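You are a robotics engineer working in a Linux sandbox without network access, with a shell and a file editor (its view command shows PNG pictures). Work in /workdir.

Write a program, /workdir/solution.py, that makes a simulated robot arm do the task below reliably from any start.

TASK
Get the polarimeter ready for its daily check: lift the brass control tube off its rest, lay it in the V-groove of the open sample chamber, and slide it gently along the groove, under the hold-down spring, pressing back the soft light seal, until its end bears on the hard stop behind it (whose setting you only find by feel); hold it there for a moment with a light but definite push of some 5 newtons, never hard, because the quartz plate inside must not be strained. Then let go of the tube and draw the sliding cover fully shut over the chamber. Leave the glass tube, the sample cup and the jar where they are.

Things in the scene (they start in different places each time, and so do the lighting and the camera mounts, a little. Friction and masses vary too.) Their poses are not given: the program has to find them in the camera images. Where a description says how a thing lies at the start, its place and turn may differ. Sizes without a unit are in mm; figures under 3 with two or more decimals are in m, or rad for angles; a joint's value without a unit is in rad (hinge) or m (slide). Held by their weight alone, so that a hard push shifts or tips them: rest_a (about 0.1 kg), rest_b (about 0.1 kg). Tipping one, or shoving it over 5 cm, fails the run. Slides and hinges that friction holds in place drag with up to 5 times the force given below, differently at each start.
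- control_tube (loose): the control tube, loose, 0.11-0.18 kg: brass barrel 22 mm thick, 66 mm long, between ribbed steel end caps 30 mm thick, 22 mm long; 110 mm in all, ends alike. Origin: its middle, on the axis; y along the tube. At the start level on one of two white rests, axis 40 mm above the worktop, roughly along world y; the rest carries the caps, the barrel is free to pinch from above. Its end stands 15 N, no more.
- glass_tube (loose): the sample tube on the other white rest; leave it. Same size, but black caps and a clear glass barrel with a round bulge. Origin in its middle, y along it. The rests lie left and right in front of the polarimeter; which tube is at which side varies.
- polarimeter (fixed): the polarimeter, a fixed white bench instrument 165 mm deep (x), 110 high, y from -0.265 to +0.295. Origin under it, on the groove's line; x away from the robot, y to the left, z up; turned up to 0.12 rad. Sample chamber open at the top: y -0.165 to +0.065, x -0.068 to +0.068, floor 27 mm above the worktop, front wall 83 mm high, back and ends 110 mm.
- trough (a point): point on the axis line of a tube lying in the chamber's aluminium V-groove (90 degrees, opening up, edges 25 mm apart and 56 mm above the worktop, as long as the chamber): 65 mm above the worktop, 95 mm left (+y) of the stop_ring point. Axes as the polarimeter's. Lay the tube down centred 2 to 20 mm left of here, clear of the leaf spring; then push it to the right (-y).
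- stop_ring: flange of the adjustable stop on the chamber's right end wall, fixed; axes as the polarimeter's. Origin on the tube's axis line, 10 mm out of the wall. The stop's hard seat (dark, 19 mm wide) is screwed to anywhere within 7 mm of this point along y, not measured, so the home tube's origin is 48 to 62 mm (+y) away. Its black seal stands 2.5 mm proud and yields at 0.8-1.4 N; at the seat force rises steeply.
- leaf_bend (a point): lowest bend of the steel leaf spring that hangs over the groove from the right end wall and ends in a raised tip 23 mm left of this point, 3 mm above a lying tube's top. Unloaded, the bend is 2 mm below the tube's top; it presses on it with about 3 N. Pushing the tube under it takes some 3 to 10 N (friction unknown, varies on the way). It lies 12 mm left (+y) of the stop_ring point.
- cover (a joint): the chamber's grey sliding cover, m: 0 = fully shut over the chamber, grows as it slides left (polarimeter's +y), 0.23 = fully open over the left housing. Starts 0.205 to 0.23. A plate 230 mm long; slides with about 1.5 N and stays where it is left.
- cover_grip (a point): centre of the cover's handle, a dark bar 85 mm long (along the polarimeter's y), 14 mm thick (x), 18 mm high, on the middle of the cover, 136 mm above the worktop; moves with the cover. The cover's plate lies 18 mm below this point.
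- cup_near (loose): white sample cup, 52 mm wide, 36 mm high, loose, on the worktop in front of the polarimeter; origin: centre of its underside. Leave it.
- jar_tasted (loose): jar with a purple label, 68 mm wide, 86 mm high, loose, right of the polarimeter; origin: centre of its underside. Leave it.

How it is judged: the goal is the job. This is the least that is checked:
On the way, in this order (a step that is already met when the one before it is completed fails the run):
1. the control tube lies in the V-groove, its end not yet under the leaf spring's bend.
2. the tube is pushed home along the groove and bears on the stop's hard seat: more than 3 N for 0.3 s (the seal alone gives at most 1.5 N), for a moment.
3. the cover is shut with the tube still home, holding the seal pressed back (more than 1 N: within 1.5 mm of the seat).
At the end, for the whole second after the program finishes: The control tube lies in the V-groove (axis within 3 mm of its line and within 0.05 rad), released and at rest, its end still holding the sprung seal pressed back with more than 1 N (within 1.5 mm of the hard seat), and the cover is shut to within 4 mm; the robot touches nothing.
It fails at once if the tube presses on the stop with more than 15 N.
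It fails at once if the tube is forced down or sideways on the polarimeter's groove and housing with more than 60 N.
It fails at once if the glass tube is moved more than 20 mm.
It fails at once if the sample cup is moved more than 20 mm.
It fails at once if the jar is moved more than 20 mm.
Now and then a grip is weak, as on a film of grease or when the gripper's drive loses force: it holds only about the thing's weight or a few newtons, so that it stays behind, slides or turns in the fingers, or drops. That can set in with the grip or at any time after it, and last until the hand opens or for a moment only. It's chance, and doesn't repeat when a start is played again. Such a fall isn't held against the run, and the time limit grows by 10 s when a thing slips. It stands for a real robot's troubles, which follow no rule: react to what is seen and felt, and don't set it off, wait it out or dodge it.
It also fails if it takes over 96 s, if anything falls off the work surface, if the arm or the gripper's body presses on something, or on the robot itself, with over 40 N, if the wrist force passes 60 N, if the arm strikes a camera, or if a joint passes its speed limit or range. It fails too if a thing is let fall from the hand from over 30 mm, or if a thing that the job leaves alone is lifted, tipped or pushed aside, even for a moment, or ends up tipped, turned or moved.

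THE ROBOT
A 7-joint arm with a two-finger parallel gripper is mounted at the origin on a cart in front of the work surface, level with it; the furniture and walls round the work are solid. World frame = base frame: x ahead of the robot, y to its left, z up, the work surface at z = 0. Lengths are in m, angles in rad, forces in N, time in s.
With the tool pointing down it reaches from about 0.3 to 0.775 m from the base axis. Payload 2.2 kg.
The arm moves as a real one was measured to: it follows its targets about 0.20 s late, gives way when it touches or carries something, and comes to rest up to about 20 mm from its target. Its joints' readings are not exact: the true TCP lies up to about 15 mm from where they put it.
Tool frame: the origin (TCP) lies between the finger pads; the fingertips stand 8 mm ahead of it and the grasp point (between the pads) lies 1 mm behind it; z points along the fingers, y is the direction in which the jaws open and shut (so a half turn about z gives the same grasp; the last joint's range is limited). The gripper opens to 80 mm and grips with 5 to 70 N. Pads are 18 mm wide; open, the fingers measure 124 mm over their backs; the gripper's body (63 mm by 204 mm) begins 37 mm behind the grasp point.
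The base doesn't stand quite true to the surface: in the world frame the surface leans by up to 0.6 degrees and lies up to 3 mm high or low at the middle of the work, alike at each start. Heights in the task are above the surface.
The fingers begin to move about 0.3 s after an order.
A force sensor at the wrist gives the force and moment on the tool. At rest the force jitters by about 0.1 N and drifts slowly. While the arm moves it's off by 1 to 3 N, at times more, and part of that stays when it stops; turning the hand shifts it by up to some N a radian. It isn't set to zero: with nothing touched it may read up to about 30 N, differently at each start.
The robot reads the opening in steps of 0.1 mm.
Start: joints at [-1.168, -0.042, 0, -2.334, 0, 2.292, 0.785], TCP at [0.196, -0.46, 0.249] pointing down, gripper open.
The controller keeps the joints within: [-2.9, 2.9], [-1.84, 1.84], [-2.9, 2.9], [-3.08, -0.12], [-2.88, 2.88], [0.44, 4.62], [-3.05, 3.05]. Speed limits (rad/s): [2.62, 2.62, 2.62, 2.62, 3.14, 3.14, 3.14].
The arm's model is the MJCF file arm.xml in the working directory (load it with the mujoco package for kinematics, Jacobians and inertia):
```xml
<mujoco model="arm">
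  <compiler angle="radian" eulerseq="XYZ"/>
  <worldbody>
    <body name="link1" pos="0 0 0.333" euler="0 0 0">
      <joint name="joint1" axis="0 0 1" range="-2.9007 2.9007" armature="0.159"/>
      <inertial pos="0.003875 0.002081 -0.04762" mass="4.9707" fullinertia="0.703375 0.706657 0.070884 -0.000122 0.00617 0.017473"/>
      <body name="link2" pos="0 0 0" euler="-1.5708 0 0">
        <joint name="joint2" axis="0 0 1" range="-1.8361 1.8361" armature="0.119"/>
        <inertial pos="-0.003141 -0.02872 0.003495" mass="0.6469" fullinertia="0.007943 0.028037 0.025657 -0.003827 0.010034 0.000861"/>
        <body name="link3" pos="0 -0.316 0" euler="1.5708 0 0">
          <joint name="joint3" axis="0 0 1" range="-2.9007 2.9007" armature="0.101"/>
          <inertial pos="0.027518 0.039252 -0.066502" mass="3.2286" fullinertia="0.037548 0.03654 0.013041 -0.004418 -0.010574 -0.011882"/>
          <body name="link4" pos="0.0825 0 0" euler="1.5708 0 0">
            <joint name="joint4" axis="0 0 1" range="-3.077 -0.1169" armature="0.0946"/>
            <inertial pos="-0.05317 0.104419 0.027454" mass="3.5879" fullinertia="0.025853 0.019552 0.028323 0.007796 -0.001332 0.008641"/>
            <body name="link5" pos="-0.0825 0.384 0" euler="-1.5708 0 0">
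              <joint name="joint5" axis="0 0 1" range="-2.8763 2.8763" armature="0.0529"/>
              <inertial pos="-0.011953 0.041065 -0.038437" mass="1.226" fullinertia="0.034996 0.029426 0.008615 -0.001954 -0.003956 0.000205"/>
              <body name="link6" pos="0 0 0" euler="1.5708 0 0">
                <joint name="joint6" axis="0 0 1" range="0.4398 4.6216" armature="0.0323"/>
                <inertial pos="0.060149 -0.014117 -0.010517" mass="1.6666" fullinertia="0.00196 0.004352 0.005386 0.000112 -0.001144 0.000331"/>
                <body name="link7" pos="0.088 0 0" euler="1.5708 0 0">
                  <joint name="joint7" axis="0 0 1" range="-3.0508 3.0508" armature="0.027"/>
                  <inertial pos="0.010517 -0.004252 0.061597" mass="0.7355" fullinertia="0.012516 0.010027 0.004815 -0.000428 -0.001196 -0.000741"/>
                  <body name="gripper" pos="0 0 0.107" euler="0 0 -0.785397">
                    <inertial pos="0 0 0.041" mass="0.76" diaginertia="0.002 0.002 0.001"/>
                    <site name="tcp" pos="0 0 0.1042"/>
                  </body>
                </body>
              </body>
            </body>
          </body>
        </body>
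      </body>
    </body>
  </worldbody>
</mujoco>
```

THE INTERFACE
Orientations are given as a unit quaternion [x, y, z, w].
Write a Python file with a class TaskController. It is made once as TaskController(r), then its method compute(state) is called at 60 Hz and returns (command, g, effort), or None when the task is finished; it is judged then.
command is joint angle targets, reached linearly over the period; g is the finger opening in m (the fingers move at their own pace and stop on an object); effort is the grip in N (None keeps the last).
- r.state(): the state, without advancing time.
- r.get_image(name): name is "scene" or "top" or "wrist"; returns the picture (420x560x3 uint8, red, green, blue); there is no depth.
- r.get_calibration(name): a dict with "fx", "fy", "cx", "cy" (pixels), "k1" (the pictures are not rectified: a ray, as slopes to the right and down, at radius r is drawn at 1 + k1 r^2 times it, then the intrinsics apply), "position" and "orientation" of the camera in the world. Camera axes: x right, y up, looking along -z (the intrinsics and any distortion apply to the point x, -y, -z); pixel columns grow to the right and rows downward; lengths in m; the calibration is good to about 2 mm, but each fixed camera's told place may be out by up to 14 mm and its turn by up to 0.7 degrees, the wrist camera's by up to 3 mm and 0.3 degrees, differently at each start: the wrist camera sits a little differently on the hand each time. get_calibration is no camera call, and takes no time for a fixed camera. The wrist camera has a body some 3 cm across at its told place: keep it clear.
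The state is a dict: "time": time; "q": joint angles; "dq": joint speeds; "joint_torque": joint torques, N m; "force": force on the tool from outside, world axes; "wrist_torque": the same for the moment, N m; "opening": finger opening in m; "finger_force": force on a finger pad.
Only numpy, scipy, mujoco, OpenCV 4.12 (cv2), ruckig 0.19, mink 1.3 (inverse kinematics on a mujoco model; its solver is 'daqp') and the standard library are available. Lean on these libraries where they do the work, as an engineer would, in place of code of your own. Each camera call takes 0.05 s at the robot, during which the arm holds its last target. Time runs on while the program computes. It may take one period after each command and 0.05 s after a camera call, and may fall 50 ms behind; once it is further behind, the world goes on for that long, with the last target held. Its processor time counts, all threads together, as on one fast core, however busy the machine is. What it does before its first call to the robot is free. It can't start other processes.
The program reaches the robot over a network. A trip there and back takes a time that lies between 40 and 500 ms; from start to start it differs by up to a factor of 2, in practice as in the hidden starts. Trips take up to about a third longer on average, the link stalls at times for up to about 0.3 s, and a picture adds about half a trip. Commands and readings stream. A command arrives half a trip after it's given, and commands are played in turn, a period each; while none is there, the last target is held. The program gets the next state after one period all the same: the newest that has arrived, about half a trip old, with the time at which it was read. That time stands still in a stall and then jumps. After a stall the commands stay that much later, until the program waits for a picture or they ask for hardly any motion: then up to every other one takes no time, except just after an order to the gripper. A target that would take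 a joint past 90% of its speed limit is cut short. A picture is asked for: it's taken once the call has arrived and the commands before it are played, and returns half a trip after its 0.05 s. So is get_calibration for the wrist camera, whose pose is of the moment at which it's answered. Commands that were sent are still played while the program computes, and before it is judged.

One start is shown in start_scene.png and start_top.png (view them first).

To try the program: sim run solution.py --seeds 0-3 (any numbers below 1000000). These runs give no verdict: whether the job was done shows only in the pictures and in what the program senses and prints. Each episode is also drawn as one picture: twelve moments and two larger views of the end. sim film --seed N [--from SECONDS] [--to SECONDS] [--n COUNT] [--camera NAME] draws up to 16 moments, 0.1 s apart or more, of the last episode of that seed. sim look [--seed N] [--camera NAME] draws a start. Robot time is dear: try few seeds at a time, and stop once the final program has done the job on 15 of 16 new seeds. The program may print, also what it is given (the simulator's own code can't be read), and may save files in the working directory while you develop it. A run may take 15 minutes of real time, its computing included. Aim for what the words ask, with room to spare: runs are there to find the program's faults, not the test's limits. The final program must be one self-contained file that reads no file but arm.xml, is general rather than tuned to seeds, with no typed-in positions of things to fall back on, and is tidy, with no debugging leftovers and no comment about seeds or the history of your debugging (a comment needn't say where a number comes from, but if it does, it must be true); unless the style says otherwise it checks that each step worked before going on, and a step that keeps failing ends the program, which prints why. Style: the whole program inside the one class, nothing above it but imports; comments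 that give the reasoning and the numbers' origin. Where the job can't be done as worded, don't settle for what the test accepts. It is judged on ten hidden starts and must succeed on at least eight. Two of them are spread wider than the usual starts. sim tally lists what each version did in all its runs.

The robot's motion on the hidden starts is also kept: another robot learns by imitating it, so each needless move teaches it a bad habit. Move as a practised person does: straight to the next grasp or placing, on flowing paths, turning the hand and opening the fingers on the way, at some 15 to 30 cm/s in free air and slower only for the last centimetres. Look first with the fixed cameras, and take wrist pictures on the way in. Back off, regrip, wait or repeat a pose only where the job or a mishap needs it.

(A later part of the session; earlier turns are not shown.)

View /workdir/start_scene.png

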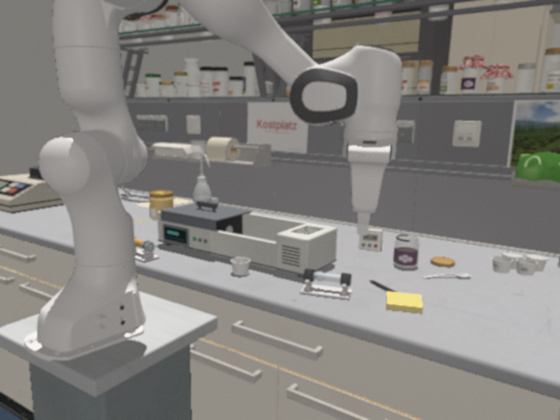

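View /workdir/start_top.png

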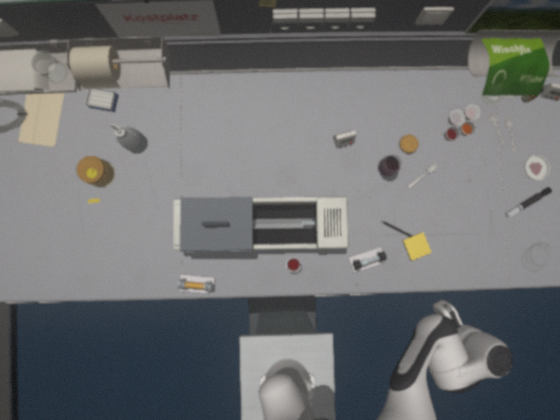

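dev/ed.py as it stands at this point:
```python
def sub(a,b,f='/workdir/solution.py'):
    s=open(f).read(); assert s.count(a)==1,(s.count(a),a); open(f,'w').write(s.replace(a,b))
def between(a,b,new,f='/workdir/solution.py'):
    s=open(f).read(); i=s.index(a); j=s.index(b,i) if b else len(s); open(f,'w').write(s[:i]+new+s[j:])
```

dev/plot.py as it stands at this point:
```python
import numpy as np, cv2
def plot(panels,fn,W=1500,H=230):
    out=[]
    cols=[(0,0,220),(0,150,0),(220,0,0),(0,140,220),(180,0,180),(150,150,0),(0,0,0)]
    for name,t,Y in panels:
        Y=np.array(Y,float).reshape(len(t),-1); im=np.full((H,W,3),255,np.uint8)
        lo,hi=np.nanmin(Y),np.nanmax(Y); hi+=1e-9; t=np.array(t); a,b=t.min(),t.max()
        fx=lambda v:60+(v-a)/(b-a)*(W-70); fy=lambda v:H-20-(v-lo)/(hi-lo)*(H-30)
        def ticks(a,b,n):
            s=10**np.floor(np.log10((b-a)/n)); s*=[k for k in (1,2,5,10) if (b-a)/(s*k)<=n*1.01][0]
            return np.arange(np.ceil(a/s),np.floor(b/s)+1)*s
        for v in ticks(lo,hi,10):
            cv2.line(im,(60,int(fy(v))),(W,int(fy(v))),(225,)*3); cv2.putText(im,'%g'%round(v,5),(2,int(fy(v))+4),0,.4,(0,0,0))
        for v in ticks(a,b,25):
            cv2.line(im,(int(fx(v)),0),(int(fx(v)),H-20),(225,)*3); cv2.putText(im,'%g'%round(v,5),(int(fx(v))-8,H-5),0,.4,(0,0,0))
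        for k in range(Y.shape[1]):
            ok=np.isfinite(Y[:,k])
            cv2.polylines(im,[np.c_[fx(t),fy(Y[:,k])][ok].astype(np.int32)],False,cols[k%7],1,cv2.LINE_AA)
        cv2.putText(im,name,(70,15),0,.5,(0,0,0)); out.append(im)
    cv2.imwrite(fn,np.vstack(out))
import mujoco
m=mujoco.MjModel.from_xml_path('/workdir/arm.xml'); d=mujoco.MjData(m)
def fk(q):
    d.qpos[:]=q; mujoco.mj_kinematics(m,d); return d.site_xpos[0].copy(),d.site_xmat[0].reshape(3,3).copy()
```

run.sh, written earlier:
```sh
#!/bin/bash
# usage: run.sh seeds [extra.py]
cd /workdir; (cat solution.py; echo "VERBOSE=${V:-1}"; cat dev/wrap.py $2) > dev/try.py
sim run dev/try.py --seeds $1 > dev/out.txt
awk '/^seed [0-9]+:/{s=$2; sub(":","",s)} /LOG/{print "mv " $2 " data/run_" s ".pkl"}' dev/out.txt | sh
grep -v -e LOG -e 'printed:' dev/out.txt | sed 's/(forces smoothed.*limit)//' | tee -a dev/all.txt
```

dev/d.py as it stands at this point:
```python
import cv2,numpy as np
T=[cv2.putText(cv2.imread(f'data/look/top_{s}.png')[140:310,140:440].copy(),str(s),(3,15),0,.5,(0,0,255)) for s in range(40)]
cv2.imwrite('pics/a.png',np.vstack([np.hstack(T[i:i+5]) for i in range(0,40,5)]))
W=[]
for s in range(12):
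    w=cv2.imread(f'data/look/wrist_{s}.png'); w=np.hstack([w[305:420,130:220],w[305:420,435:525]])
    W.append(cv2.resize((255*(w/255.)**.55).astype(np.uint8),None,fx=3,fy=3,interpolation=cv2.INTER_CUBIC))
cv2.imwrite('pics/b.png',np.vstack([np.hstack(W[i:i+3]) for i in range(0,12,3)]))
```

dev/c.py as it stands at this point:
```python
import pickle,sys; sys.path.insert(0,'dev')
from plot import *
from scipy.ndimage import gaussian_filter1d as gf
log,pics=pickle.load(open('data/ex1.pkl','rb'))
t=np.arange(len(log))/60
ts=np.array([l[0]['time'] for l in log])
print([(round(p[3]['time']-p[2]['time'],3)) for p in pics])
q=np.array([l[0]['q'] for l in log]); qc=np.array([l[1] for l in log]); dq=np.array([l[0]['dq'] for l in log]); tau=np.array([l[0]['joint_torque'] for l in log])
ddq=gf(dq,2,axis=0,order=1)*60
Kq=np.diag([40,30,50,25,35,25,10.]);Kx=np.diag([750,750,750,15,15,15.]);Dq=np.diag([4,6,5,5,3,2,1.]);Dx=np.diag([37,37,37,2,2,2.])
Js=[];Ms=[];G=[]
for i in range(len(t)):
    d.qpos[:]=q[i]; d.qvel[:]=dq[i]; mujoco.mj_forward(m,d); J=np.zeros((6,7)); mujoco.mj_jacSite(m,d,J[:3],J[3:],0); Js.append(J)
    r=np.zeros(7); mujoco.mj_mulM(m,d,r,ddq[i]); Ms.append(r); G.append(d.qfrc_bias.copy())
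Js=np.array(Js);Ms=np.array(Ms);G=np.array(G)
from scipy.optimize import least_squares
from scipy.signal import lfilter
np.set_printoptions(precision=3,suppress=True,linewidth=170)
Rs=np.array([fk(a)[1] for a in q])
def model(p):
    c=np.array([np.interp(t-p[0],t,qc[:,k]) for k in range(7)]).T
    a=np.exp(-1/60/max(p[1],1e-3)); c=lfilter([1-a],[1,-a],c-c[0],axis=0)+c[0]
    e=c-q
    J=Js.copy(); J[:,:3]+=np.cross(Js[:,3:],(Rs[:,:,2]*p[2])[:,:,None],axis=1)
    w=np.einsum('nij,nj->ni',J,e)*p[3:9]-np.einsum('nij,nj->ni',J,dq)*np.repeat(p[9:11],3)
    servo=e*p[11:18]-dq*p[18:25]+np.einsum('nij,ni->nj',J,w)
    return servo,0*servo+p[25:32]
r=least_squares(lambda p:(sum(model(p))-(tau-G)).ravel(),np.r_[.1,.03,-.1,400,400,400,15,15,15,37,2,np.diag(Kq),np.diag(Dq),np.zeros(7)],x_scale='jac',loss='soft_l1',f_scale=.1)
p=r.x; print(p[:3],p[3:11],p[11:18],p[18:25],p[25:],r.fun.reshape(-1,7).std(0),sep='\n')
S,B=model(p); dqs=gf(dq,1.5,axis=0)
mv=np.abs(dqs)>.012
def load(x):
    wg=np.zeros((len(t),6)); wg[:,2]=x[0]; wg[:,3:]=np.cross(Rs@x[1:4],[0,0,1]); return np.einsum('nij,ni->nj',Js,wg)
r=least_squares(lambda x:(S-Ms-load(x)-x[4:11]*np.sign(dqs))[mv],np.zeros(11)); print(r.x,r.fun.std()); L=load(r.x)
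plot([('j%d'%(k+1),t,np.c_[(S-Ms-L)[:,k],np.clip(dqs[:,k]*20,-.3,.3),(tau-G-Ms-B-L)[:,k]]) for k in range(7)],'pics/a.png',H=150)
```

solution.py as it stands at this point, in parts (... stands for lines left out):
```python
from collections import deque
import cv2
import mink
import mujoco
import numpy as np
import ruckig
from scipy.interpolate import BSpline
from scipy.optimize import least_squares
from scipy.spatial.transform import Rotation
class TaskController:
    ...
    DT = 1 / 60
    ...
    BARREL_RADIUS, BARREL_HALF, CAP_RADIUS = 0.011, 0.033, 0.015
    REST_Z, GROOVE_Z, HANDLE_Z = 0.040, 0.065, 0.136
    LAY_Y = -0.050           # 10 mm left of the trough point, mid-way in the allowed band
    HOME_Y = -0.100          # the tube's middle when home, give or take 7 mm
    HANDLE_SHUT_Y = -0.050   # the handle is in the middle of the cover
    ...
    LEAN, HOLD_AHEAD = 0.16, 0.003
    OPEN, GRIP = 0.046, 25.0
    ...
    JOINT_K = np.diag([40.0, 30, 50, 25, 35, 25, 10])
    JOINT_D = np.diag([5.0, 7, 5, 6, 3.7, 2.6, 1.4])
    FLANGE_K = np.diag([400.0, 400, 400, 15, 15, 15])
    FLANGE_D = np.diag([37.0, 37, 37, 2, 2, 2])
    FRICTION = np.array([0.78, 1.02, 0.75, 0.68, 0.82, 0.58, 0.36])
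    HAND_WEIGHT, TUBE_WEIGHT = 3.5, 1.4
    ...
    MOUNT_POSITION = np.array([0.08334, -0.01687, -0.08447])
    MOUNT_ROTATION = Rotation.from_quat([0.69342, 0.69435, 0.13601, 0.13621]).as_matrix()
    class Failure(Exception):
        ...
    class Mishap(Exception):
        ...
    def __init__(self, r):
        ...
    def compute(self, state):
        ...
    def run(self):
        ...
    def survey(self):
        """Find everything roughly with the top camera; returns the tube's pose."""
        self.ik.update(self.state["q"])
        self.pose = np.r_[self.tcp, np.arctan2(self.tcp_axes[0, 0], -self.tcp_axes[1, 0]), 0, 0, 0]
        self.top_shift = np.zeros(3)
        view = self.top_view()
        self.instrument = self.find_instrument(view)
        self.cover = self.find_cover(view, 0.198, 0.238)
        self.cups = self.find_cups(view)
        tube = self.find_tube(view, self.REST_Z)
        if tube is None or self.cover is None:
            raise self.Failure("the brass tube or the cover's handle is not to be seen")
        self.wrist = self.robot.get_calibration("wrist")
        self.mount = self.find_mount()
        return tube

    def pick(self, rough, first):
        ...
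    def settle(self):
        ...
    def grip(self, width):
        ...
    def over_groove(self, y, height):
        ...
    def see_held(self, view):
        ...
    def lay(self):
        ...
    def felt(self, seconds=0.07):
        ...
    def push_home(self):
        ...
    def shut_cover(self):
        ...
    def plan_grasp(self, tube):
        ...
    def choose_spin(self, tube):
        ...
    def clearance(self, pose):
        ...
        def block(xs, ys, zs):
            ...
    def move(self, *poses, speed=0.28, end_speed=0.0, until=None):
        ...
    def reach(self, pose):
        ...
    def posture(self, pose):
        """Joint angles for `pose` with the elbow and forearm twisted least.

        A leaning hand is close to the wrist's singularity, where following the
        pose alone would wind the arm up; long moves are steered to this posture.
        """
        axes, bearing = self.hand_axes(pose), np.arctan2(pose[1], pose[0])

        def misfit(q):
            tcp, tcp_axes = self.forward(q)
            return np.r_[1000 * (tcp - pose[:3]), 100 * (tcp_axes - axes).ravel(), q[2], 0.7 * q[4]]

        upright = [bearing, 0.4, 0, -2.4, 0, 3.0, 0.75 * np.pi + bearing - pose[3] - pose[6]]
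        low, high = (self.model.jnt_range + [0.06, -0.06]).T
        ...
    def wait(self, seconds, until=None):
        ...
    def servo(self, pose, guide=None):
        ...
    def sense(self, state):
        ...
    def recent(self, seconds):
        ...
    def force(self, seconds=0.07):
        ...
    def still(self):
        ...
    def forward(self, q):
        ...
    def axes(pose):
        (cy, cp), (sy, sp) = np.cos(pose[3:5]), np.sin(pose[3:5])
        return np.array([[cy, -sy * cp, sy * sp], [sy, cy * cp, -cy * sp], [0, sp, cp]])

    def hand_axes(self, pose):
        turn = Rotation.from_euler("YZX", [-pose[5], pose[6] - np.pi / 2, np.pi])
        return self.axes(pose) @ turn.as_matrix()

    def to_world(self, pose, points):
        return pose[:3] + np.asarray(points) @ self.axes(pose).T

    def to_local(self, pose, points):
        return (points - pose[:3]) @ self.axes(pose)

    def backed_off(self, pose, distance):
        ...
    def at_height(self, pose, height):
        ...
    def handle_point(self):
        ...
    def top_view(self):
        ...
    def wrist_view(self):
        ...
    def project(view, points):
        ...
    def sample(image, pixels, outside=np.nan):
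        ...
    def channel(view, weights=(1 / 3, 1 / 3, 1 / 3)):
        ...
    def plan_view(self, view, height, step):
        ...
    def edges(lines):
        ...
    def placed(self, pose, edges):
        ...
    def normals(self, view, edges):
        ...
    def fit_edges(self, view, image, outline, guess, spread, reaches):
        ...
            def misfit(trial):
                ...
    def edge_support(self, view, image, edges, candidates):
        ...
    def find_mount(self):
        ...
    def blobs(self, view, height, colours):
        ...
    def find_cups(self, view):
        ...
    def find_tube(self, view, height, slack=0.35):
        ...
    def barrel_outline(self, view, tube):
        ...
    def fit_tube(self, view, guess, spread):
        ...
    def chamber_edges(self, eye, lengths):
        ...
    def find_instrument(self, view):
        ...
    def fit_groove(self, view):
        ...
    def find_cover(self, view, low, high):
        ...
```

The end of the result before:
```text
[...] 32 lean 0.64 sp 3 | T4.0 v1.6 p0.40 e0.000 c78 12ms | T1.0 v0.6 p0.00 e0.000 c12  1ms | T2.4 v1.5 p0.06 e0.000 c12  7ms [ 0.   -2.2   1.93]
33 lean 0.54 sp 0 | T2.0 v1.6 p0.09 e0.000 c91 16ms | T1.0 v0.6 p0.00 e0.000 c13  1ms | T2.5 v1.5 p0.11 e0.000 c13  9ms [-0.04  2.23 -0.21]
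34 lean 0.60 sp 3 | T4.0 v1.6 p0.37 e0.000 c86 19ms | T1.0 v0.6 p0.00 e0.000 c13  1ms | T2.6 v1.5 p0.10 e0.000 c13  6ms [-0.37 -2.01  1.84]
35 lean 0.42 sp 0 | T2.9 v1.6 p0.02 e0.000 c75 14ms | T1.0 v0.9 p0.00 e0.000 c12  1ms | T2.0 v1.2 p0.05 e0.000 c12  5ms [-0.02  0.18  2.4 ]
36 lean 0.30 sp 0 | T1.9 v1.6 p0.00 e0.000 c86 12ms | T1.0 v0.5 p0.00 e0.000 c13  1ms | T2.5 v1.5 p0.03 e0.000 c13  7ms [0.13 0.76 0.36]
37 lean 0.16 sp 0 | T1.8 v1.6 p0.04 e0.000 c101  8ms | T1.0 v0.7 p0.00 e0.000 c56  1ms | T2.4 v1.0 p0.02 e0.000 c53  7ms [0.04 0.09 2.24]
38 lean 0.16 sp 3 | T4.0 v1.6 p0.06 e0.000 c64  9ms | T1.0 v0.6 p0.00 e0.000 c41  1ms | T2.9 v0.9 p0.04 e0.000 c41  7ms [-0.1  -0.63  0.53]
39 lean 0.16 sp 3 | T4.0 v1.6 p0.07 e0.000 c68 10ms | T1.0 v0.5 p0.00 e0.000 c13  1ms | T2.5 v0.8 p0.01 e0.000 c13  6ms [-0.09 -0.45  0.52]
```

```bash
cd /workdir; cat > dev/p3.py <<'E'
from ed import *
between('        def misfit(q):','    def wait(','''        def misfit(q, weight):
            tcp, tcp_axes = self.forward(q)
            off = np.concatenate([10 * (tcp - pose[:3]), (tcp_axes - axes).ravel()])
            return np.append(weight * off, [q[2], 0.8 * q[4]])

        low, high = (self.model.jnt_range + [0.06, -0.06]).T
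        q = np.clip([bearing, 0.4, 0, -2.4, 0, 3.0, 0.75 * np.pi + bearing - pose[3] - pose[6]],
                    low + 0.01, high - 0.01)
        # Tightening the pose by stages keeps the answer on the untwisted branch.
        for weight in (2, 12, 100):
            q = least_squares(misfit, q, bounds=(low, high), args=(weight,), ftol=3e-3, max_nfev=15).x
        return q

''')
sub('''        self.pose = np.r_[self.tcp, np.arctan2(self.tcp_axes[0, 0], -self.tcp_axes[1, 0]), 0, 0, 0]
''','''        self.pose = self.measured_pose(0.0)
''')
sub('''    def to_world(self''','''    def measured_pose(self, spin):
        """The hand's pose according to the joint readings."""
        turn = Rotation.from_matrix(self.tcp_axes @ self.hand_axes(np.r_[np.zeros(6), spin]).T)
        return np.r_[self.tcp, turn.as_euler("ZXY") * [1, 1, -1], spin]

    def to_world(self''')
E
python dev/p3.py; OMP_NUM_THREADS=1 python dev/k.py | grep -v "lean 0.16 sp 0"; dev/run.sh 1
cat > dev/v.py <<'E'
import pickle,sys; sys.path[:0]=['dev','.']
from plot import *
from solution import TaskController as C, Rotation as Ro
log,views=pickle.load(open(f'data/run_{sys.argv[1]}.pkl','rb'))
ph=''
for l in log:
    if l['ph']!=ph: ph=l['ph']; print('%.1f %s'%(l['st']['time'],ph),end='; ')
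if len(sys.argv)>2: log=[l for l in log if float(sys.argv[2])<l['st']['time']<float(sys.argv[3])]
t=np.array([l['st']['time'] for l in log]); I=log[-1]['inst']; A=C.axes(I)
P=(np.array([l['tcp'] for l in log])-I[:3])@A*1e3; Pr=(np.array([l['pose'][:3] for l in log])-I[:3])@A*1e3
F=np.array([l['st']['force']-l['zero'] for l in log])@A; M=np.array([l['st']['wrist_torque'] for l in log])@A
k=np.maximum(np.arange(len(t))-14,0)
E=np.array([Ro.from_matrix(l['axes']@log[j]['ref'].T).as_rotvec() for l,j in zip(log,k)])
plot([('P',t,P),('err',t,np.clip(P-Pr[k],-10,10)),('rot',t,np.clip(E,-.04,.04)),('F',t,F),('M',t,M-M[0]),('grip',t,[[l['st']['opening']*1e3,l['st']['finger_force'],l['g']*1e3] for l in log])],'pics/a.png',H=210)
ims=[v['image'] for v in views if v['kind']=='wrist'][:9]; ims+=[ims[0]*0]*(-len(ims)%3)
cv2.imwrite('pics/b.png',np.vstack([np.hstack(ims[i:i+3]) for i in range(0,len(ims),3)])[...,::-1])
E
python dev/v.py 1
```

View /workdir/pics/a.png

View /workdir/pics/b.png

```text
 2 lean 0.56 sp 0 | T2.0 v1.9 p0.34 e0.000 c92 10ms | T1.0 v0.8 p0.00 e0.000 c13  1ms | T1.9 v1.3 p0.13 e0.000 c13  7ms [ 0.15 -0.48  2.17]
 4 lean 0.36 sp 0 | T2.0 v0.9 p0.07 e0.000 c93  9ms | T1.0 v0.6 p0.00 e0.000 c12  1ms | T1.9 v1.2 p0.02 e0.000 c12  7ms [0.23 0.15 1.96]
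 5 lean 0.16 sp 3 | T3.9 v0.6 p0.08 e0.000 c74 10ms | T1.0 v0.5 p0.00 e0.000 c27  1ms | T2.3 v1.2 p0.02 e0.000 c27  7ms [-0.09 -0.59  0.88]
 6 lean 0.16 sp 3 | T4.0 v0.6 p0.08 e0.000 c75 10ms | T1.0 v0.5 p0.00 e0.000 c28  1ms | T2.5 v0.7 p0.01 e0.000 c28  8ms [-0.1  -0.34  0.44]
 8 lean 0.52 sp 3 | T4.0 v0.8 p0.31 e0.000 c96 13ms | T1.0 v0.6 p0.00 e0.000 c12  1ms | T2.6 v1.5 p0.07 e0.000 c12  6ms [-0.12 -1.57  1.63]
 9 lean 0.16 sp 3 | T4.2 v0.7 p0.07 e0.000 c61  8ms | T1.0 v0.5 p0.00 e0.000 c56  1ms | T3.3 v0.7 p0.02 e0.000 c53  8ms [-0.09 -0.24  0.12]
11 lean 0.16 sp 3 | T4.4 v0.7 p0.08 e0.000 c101  9ms | T1.0 v0.4 p0.00 e0.000 c56  1ms | T3.2 v0.6 p0.02 e0.000 c53  9ms [-0.09 -0.2   0.51]
12 lean 0.32 sp 0 | T2.0 v1.4 p0.10 e0.000 c89  7ms | T1.0 v0.6 p0.00 e0.000 c13  1ms | T2.2 v0.8 p0.01 e0.000 c13  6ms [-0.09 -0.1   2.56]
15 lean 0.66 sp 0 | T3.0 v1.2 p0.03 e0.000 c74 15ms | T1.0 v0.7 p0.00 e0.000 c10  1ms | T2.1 v1.0 p0.15 e0.000 c10  7ms [-0.22  0.75  2.53]
18 lean 0.40 sp 3 | T3.8 v1.1 p0.32 e0.000 c89 17ms | T1.0 v1.6 p0.01 e0.000 c13  1ms | T2.1 v1.0 p0.08 e0.000 c13  7ms [-0.32  0.   -0.42]
19 lean 0.16 sp 3 | T4.0 v0.6 p0.08 e0.000 c106 10ms | T1.0 v0.5 p0.00 e0.000 c56  1ms | T2.6 v0.8 p0.01 e0.000 c53 12ms [-0.11 -0.35  0.51]
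21 lean 0.16 sp 3 | T4.1 v0.7 p0.08 e0.000 c70  7ms | T1.0 v0.4 p0.00 e0.000 c20  1ms | T2.9 v0.7 p0.02 e0.000 c20  8ms [-0.1  -0.27  0.45]
22 lean 0.16 sp 3 | T4.1 v0.7 p0.06 e0.000 c105  8ms | T1.0 v0.5 p0.00 e0.000 c56  1ms | T3.1 v0.7 p0.02 e0.000 c53  7ms [-0.09 -0.27  0.08]
26 lean 0.56 sp 3 | T4.2 v0.7 p0.30 e0.000 c82  8ms | T1.0 v0.4 p0.00 e0.000 c13  1ms | T2.9 v1.2 p0.06 e0.000 c13  8ms [-0.32 -0.99  1.32]
30 lean 0.64 sp 3 | T4.0 v0.9 p0.36 e0.000 c80 12ms | T1.0 v0.5 p0.00 e0.000 c12  1ms | T2.4 v1.6 p0.05 e0.000 c12  7ms [-0.15 -1.48  1.76]
32 lean 0.64 sp 3 | T4.0 v1.1 p0.40 e0.000 c77 12ms | T1.0 v0.6 p0.00 e0.000 c12  1ms | T2.4 v1.5 p0.06 e0.000 c12  8ms [ 0.01 -2.2   1.92]
33 lean 0.54 sp 0 | T1.9 v2.0 p0.36 e0.000 c91 10ms | T1.0 v1.0 p0.00 e0.000 c13  1ms | T2.1 v1.1 p0.14 e0.000 c13  6ms [ 0.19 -0.52  2.16]
34 lean 0.60 sp 3 | T4.0 v1.4 p0.43 e0.000 c86 15ms | T1.0 v0.9 p0.00 e0.000 c13  1ms | T2.5 v1.3 p0.21 e0.000 c13 10ms [-0.67  0.24 -0.02]
35 lean 0.42 sp 0 | T2.9 v1.0 p0.02 e0.000 c75 12ms | T1.0 v1.0 p0.00 e0.000 c12  1ms | T2.0 v1.2 p0.05 e0.000 c12  8ms [-0.05  0.16  2.42]
36 lean 0.30 sp 0 | T1.9 v0.5 p0.01 e0.000 c86  6ms | T1.0 v0.5 p0.00 e0.000 c13  1ms | T2.5 v1.5 p0.03 e0.000 c13  5ms [0.16 0.74 0.38]
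38 lean 0.16 sp 3 | T4.0 v0.6 p0.06 e0.000 c64  8ms | T1.0 v0.6 p0.00 e0.000 c41  1ms | T2.9 v0.9 p0.04 e0.000 c41  5ms [-0.11 -0.62  0.52]
39 lean 0.16 sp 3 | T4.0 v0.6 p0.07 e0.000 c68 11ms | T1.0 v0.5 p0.00 e0.000 c13  1ms | T2.5 v0.8 p0.01 e0.000 c13  7ms [-0.11 -0.43  0.51]
seed 1: ran (27.4 s, 0.21 s of it while the program computed)
  peaks : {'wrist_N': 15.31, 'joint_speed': 0.25}
      0.0 find_instrument [ 0.5947 -0.0428  0.      0.1061 -0.    ] d [  0.7   1.2   0.  -13.9  -0. ] 0.75
      0.0 find_mount [0.0008 0.0021 0.0002] d [0.8 2.1 0.2] 1.00
      2.7 fit_tube [ 0.4199 -0.2461  0.0408  0.2069  0.0063] d [-0.3 -4.8  0.8  5.2  6.3] 1.00
      7.1 fit_groove [ 0.6063 -0.0656  0.0027  0.1231 -0.0186] d [ -0.   -0.   -1.1  -2.9 -18.6] 1.00
      7.1 fit_tube [ 0.6107 -0.1162  0.1243  0.1133 -0.0748] d [ -1.   -0.9   1.4   7.6 -74.4] 0.84
    held [0.81   0.902  1.4649] [ 0.0076 -0.0744] in groove [ -1.8116 -53.1074 120.6042]
      15.0 fit_tube [ 0.6149 -0.1605  0.0682  0.1433 -0.0934] d [ -0.9  -1.2   1.7  19.3 -80. ] 0.71
    held [1.076  0.724  1.2165] [ 0.0193 -0.08  ] in groove [ -3.076  -96.471   63.6891]
      16.1 fit_tube [ 0.6157 -0.1579  0.0687  0.1236 -0.0382] d [  0.3   4.7   1.4   1.1 -24.4] 0.77
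    held [-4.6338 -1.061   1.704 ] [ 0.0011 -0.0244] in groove [ -1.9527 -93.9905  64.165 ]
seed 1 drawn, picture: /workdir/pics/film_5_1.png
1 run
0.0 pick/move; 2.3 pick/settle/wait; 2.5 pick/move; 3.7 pick/grip/wait; 4.5 lay/move; 6.4 lay/settle/wait; 6.9 lay/move; 7.8 lay; 8.7 push_home; 14.3 push_home/wait; 14.8 push_home; 15.4 push_home/wait; 15.9 shut_cover/move; 18.2 shut_cover/wait; 18.6 shut_cover/grip/wait; 19.6 shut_cover/move; 21.4 shut_cover; 23.0 shut_cover/wait; 23.3 shut_cover/move; 24.1 shut_cover/wait; 24.7 shut_cover/move; 25.5 shut_cover/settle/wait;
```

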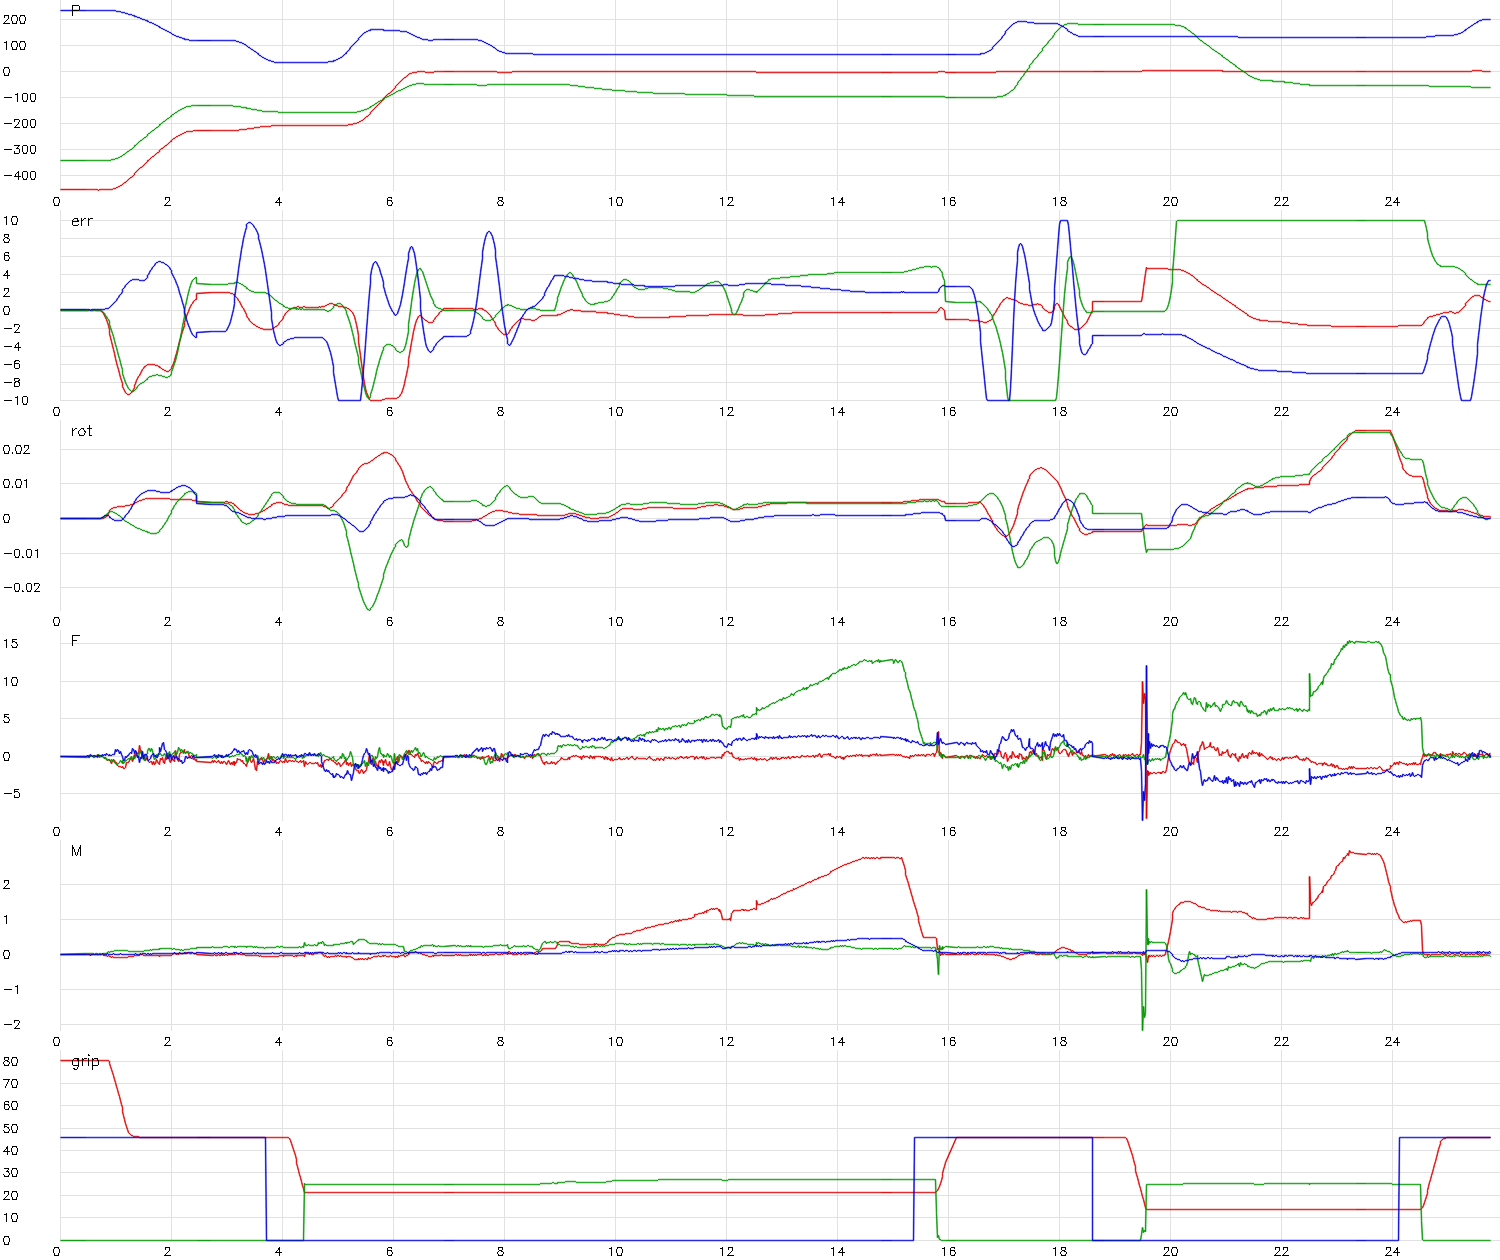

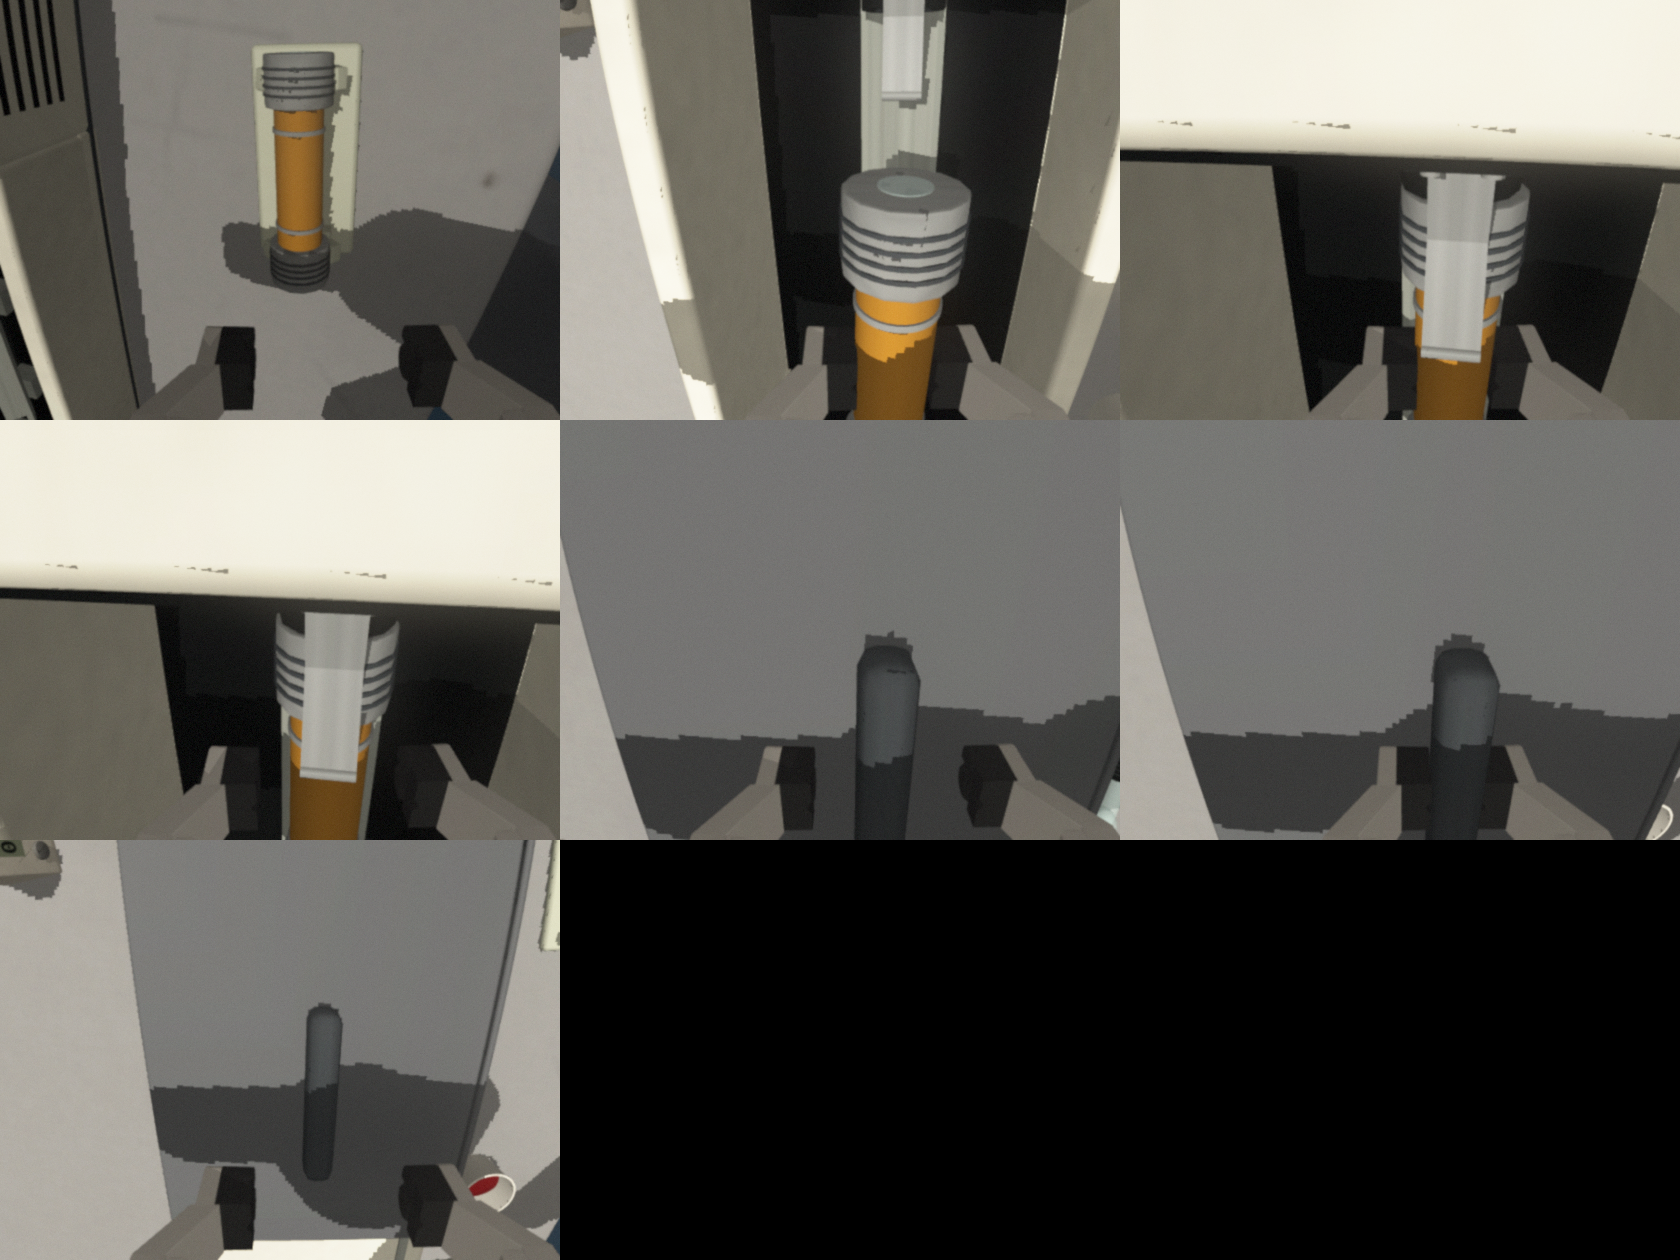

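```bash
cd /workdir; cat > dev/ft.py <<'E'
import pickle,sys; sys.path[:0]=['dev','.']
from plot import *
from solution import TaskController as C
a=[];b=[]
for s in sys.argv[1:]:
    log,views=pickle.load(open(f'data/run_{s}.pkl','rb'))
    log=[l for l in log if 'push' in l['ph']]
    if not log: continue
    t=np.array([l['st']['time'] for l in log]); I=log[0]['inst']; A=C.axes(I)
    P=(np.array([l['tcp'] for l in log])-I[:3])@A*1e3; F=np.array([l['st']['force']-l['zero'] for l in log])@A
    a.append((s+' F vs -y',-P[:,1],F)); v=np.r_[np.zeros(6),(P[:-6,1]-P[6:,1])*10]
    b.append((s+' F, speed/2',t,np.c_[F,np.clip(v/2,-2,12)]))
H=min(330,1500//len(a))
plot(a,'pics/a.png',W=850,H=H); plot(b,'pics/b.png',W=850,H=H); cv2.imwrite('pics/a.png',np.hstack([cv2.imread('pics/a.png'),cv2.imread('pics/b.png')]))
E
python dev/ft.py 1
cat > dev/c2.py <<'E'
import pickle,sys; sys.path.insert(0,'dev')
from plot import *
from scipy.ndimage import gaussian_filter1d as gf
from scipy.optimize import least_squares
np.set_printoptions(precision=3,suppress=True,linewidth=170)
log,views=pickle.load(open('data/run_1.pkl','rb'))
t=np.arange(len(log))/60; ts=np.array([l['st']['time'] for l in log])
g=lambda k:np.array([l['st'][k] for l in log]); q=g('q');dq=g('dq');tau=g('joint_torque'); qc=np.array([l['cmd'] for l in log]); qr=np.array([l['q'] for l in log])
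ddq=gf(dq,2,axis=0,order=1)*60; Js=[];Ms=[];G=[]
for i in range(len(t)):
    d.qpos[:]=q[i]; d.qvel[:]=dq[i]; mujoco.mj_forward(m,d); J=np.zeros((6,7)); mujoco.mj_jacBody(m,d,J[:3],J[3:],m.nbody-1); Js.append(J)
    r=np.zeros(7); mujoco.mj_mulM(m,d,r,ddq[i]); Ms.append(r); G.append(d.qfrc_bias.copy())
J=np.array(Js);Ms=np.array(Ms);G=np.array(G)
seg=np.searchsorted([v['i'] for v in views[1:]],np.arange(len(t)),'right')
def model(p):
    c=np.array([np.interp(t-p[18:][seg],t,qc[:,k]) for k in range(7)]).T; e=c-q
    w=np.einsum('nij,nj->ni',J,e)*np.repeat(p[:2],3)-np.einsum('nij,nj->ni',J,dq)*np.repeat(p[2:4],3)
    return e*p[4:11]-dq*p[11:18]+np.einsum('nij,ni->nj',J,w)
r=least_squares(lambda p:(model(p)-(tau-G)).ravel(),np.r_[400,15,37,2,40,30,50,25,35,25,10,4,6,5,5,3,2,1,np.ones(seg.max()+1)*.16],x_scale='jac',loss='soft_l1',f_scale=.1); print(r.x,np.median(abs(r.fun.reshape(-1,7)),0))
T=tau-G-Ms-J[:,2]*3.5; k=(ts<9.5)
plot([('j%d'%(j+1),t[k],np.c_[T[k,j],np.clip(dq[k,j]*20,-.3,.3),np.clip((q-np.roll(qr,16,0))[k,j]*100,-1.5,1.5)]) for j in range(7)],'pics/b.png',H=180)
E
python dev/c2.py
```

View /workdir/pics/a.png

View /workdir/pics/b.png

```text
[393.083  13.241  35.353   1.641  44.984  30.559  52.597  21.459  35.091  24.408  10.133   6.324   7.199   7.524   5.226   3.487   2.464   1.308   0.171   0.174   0.172
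   0.175   0.17    0.172   0.172] [0.076 0.067 0.057 0.099 0.036 0.044 0.036]
```

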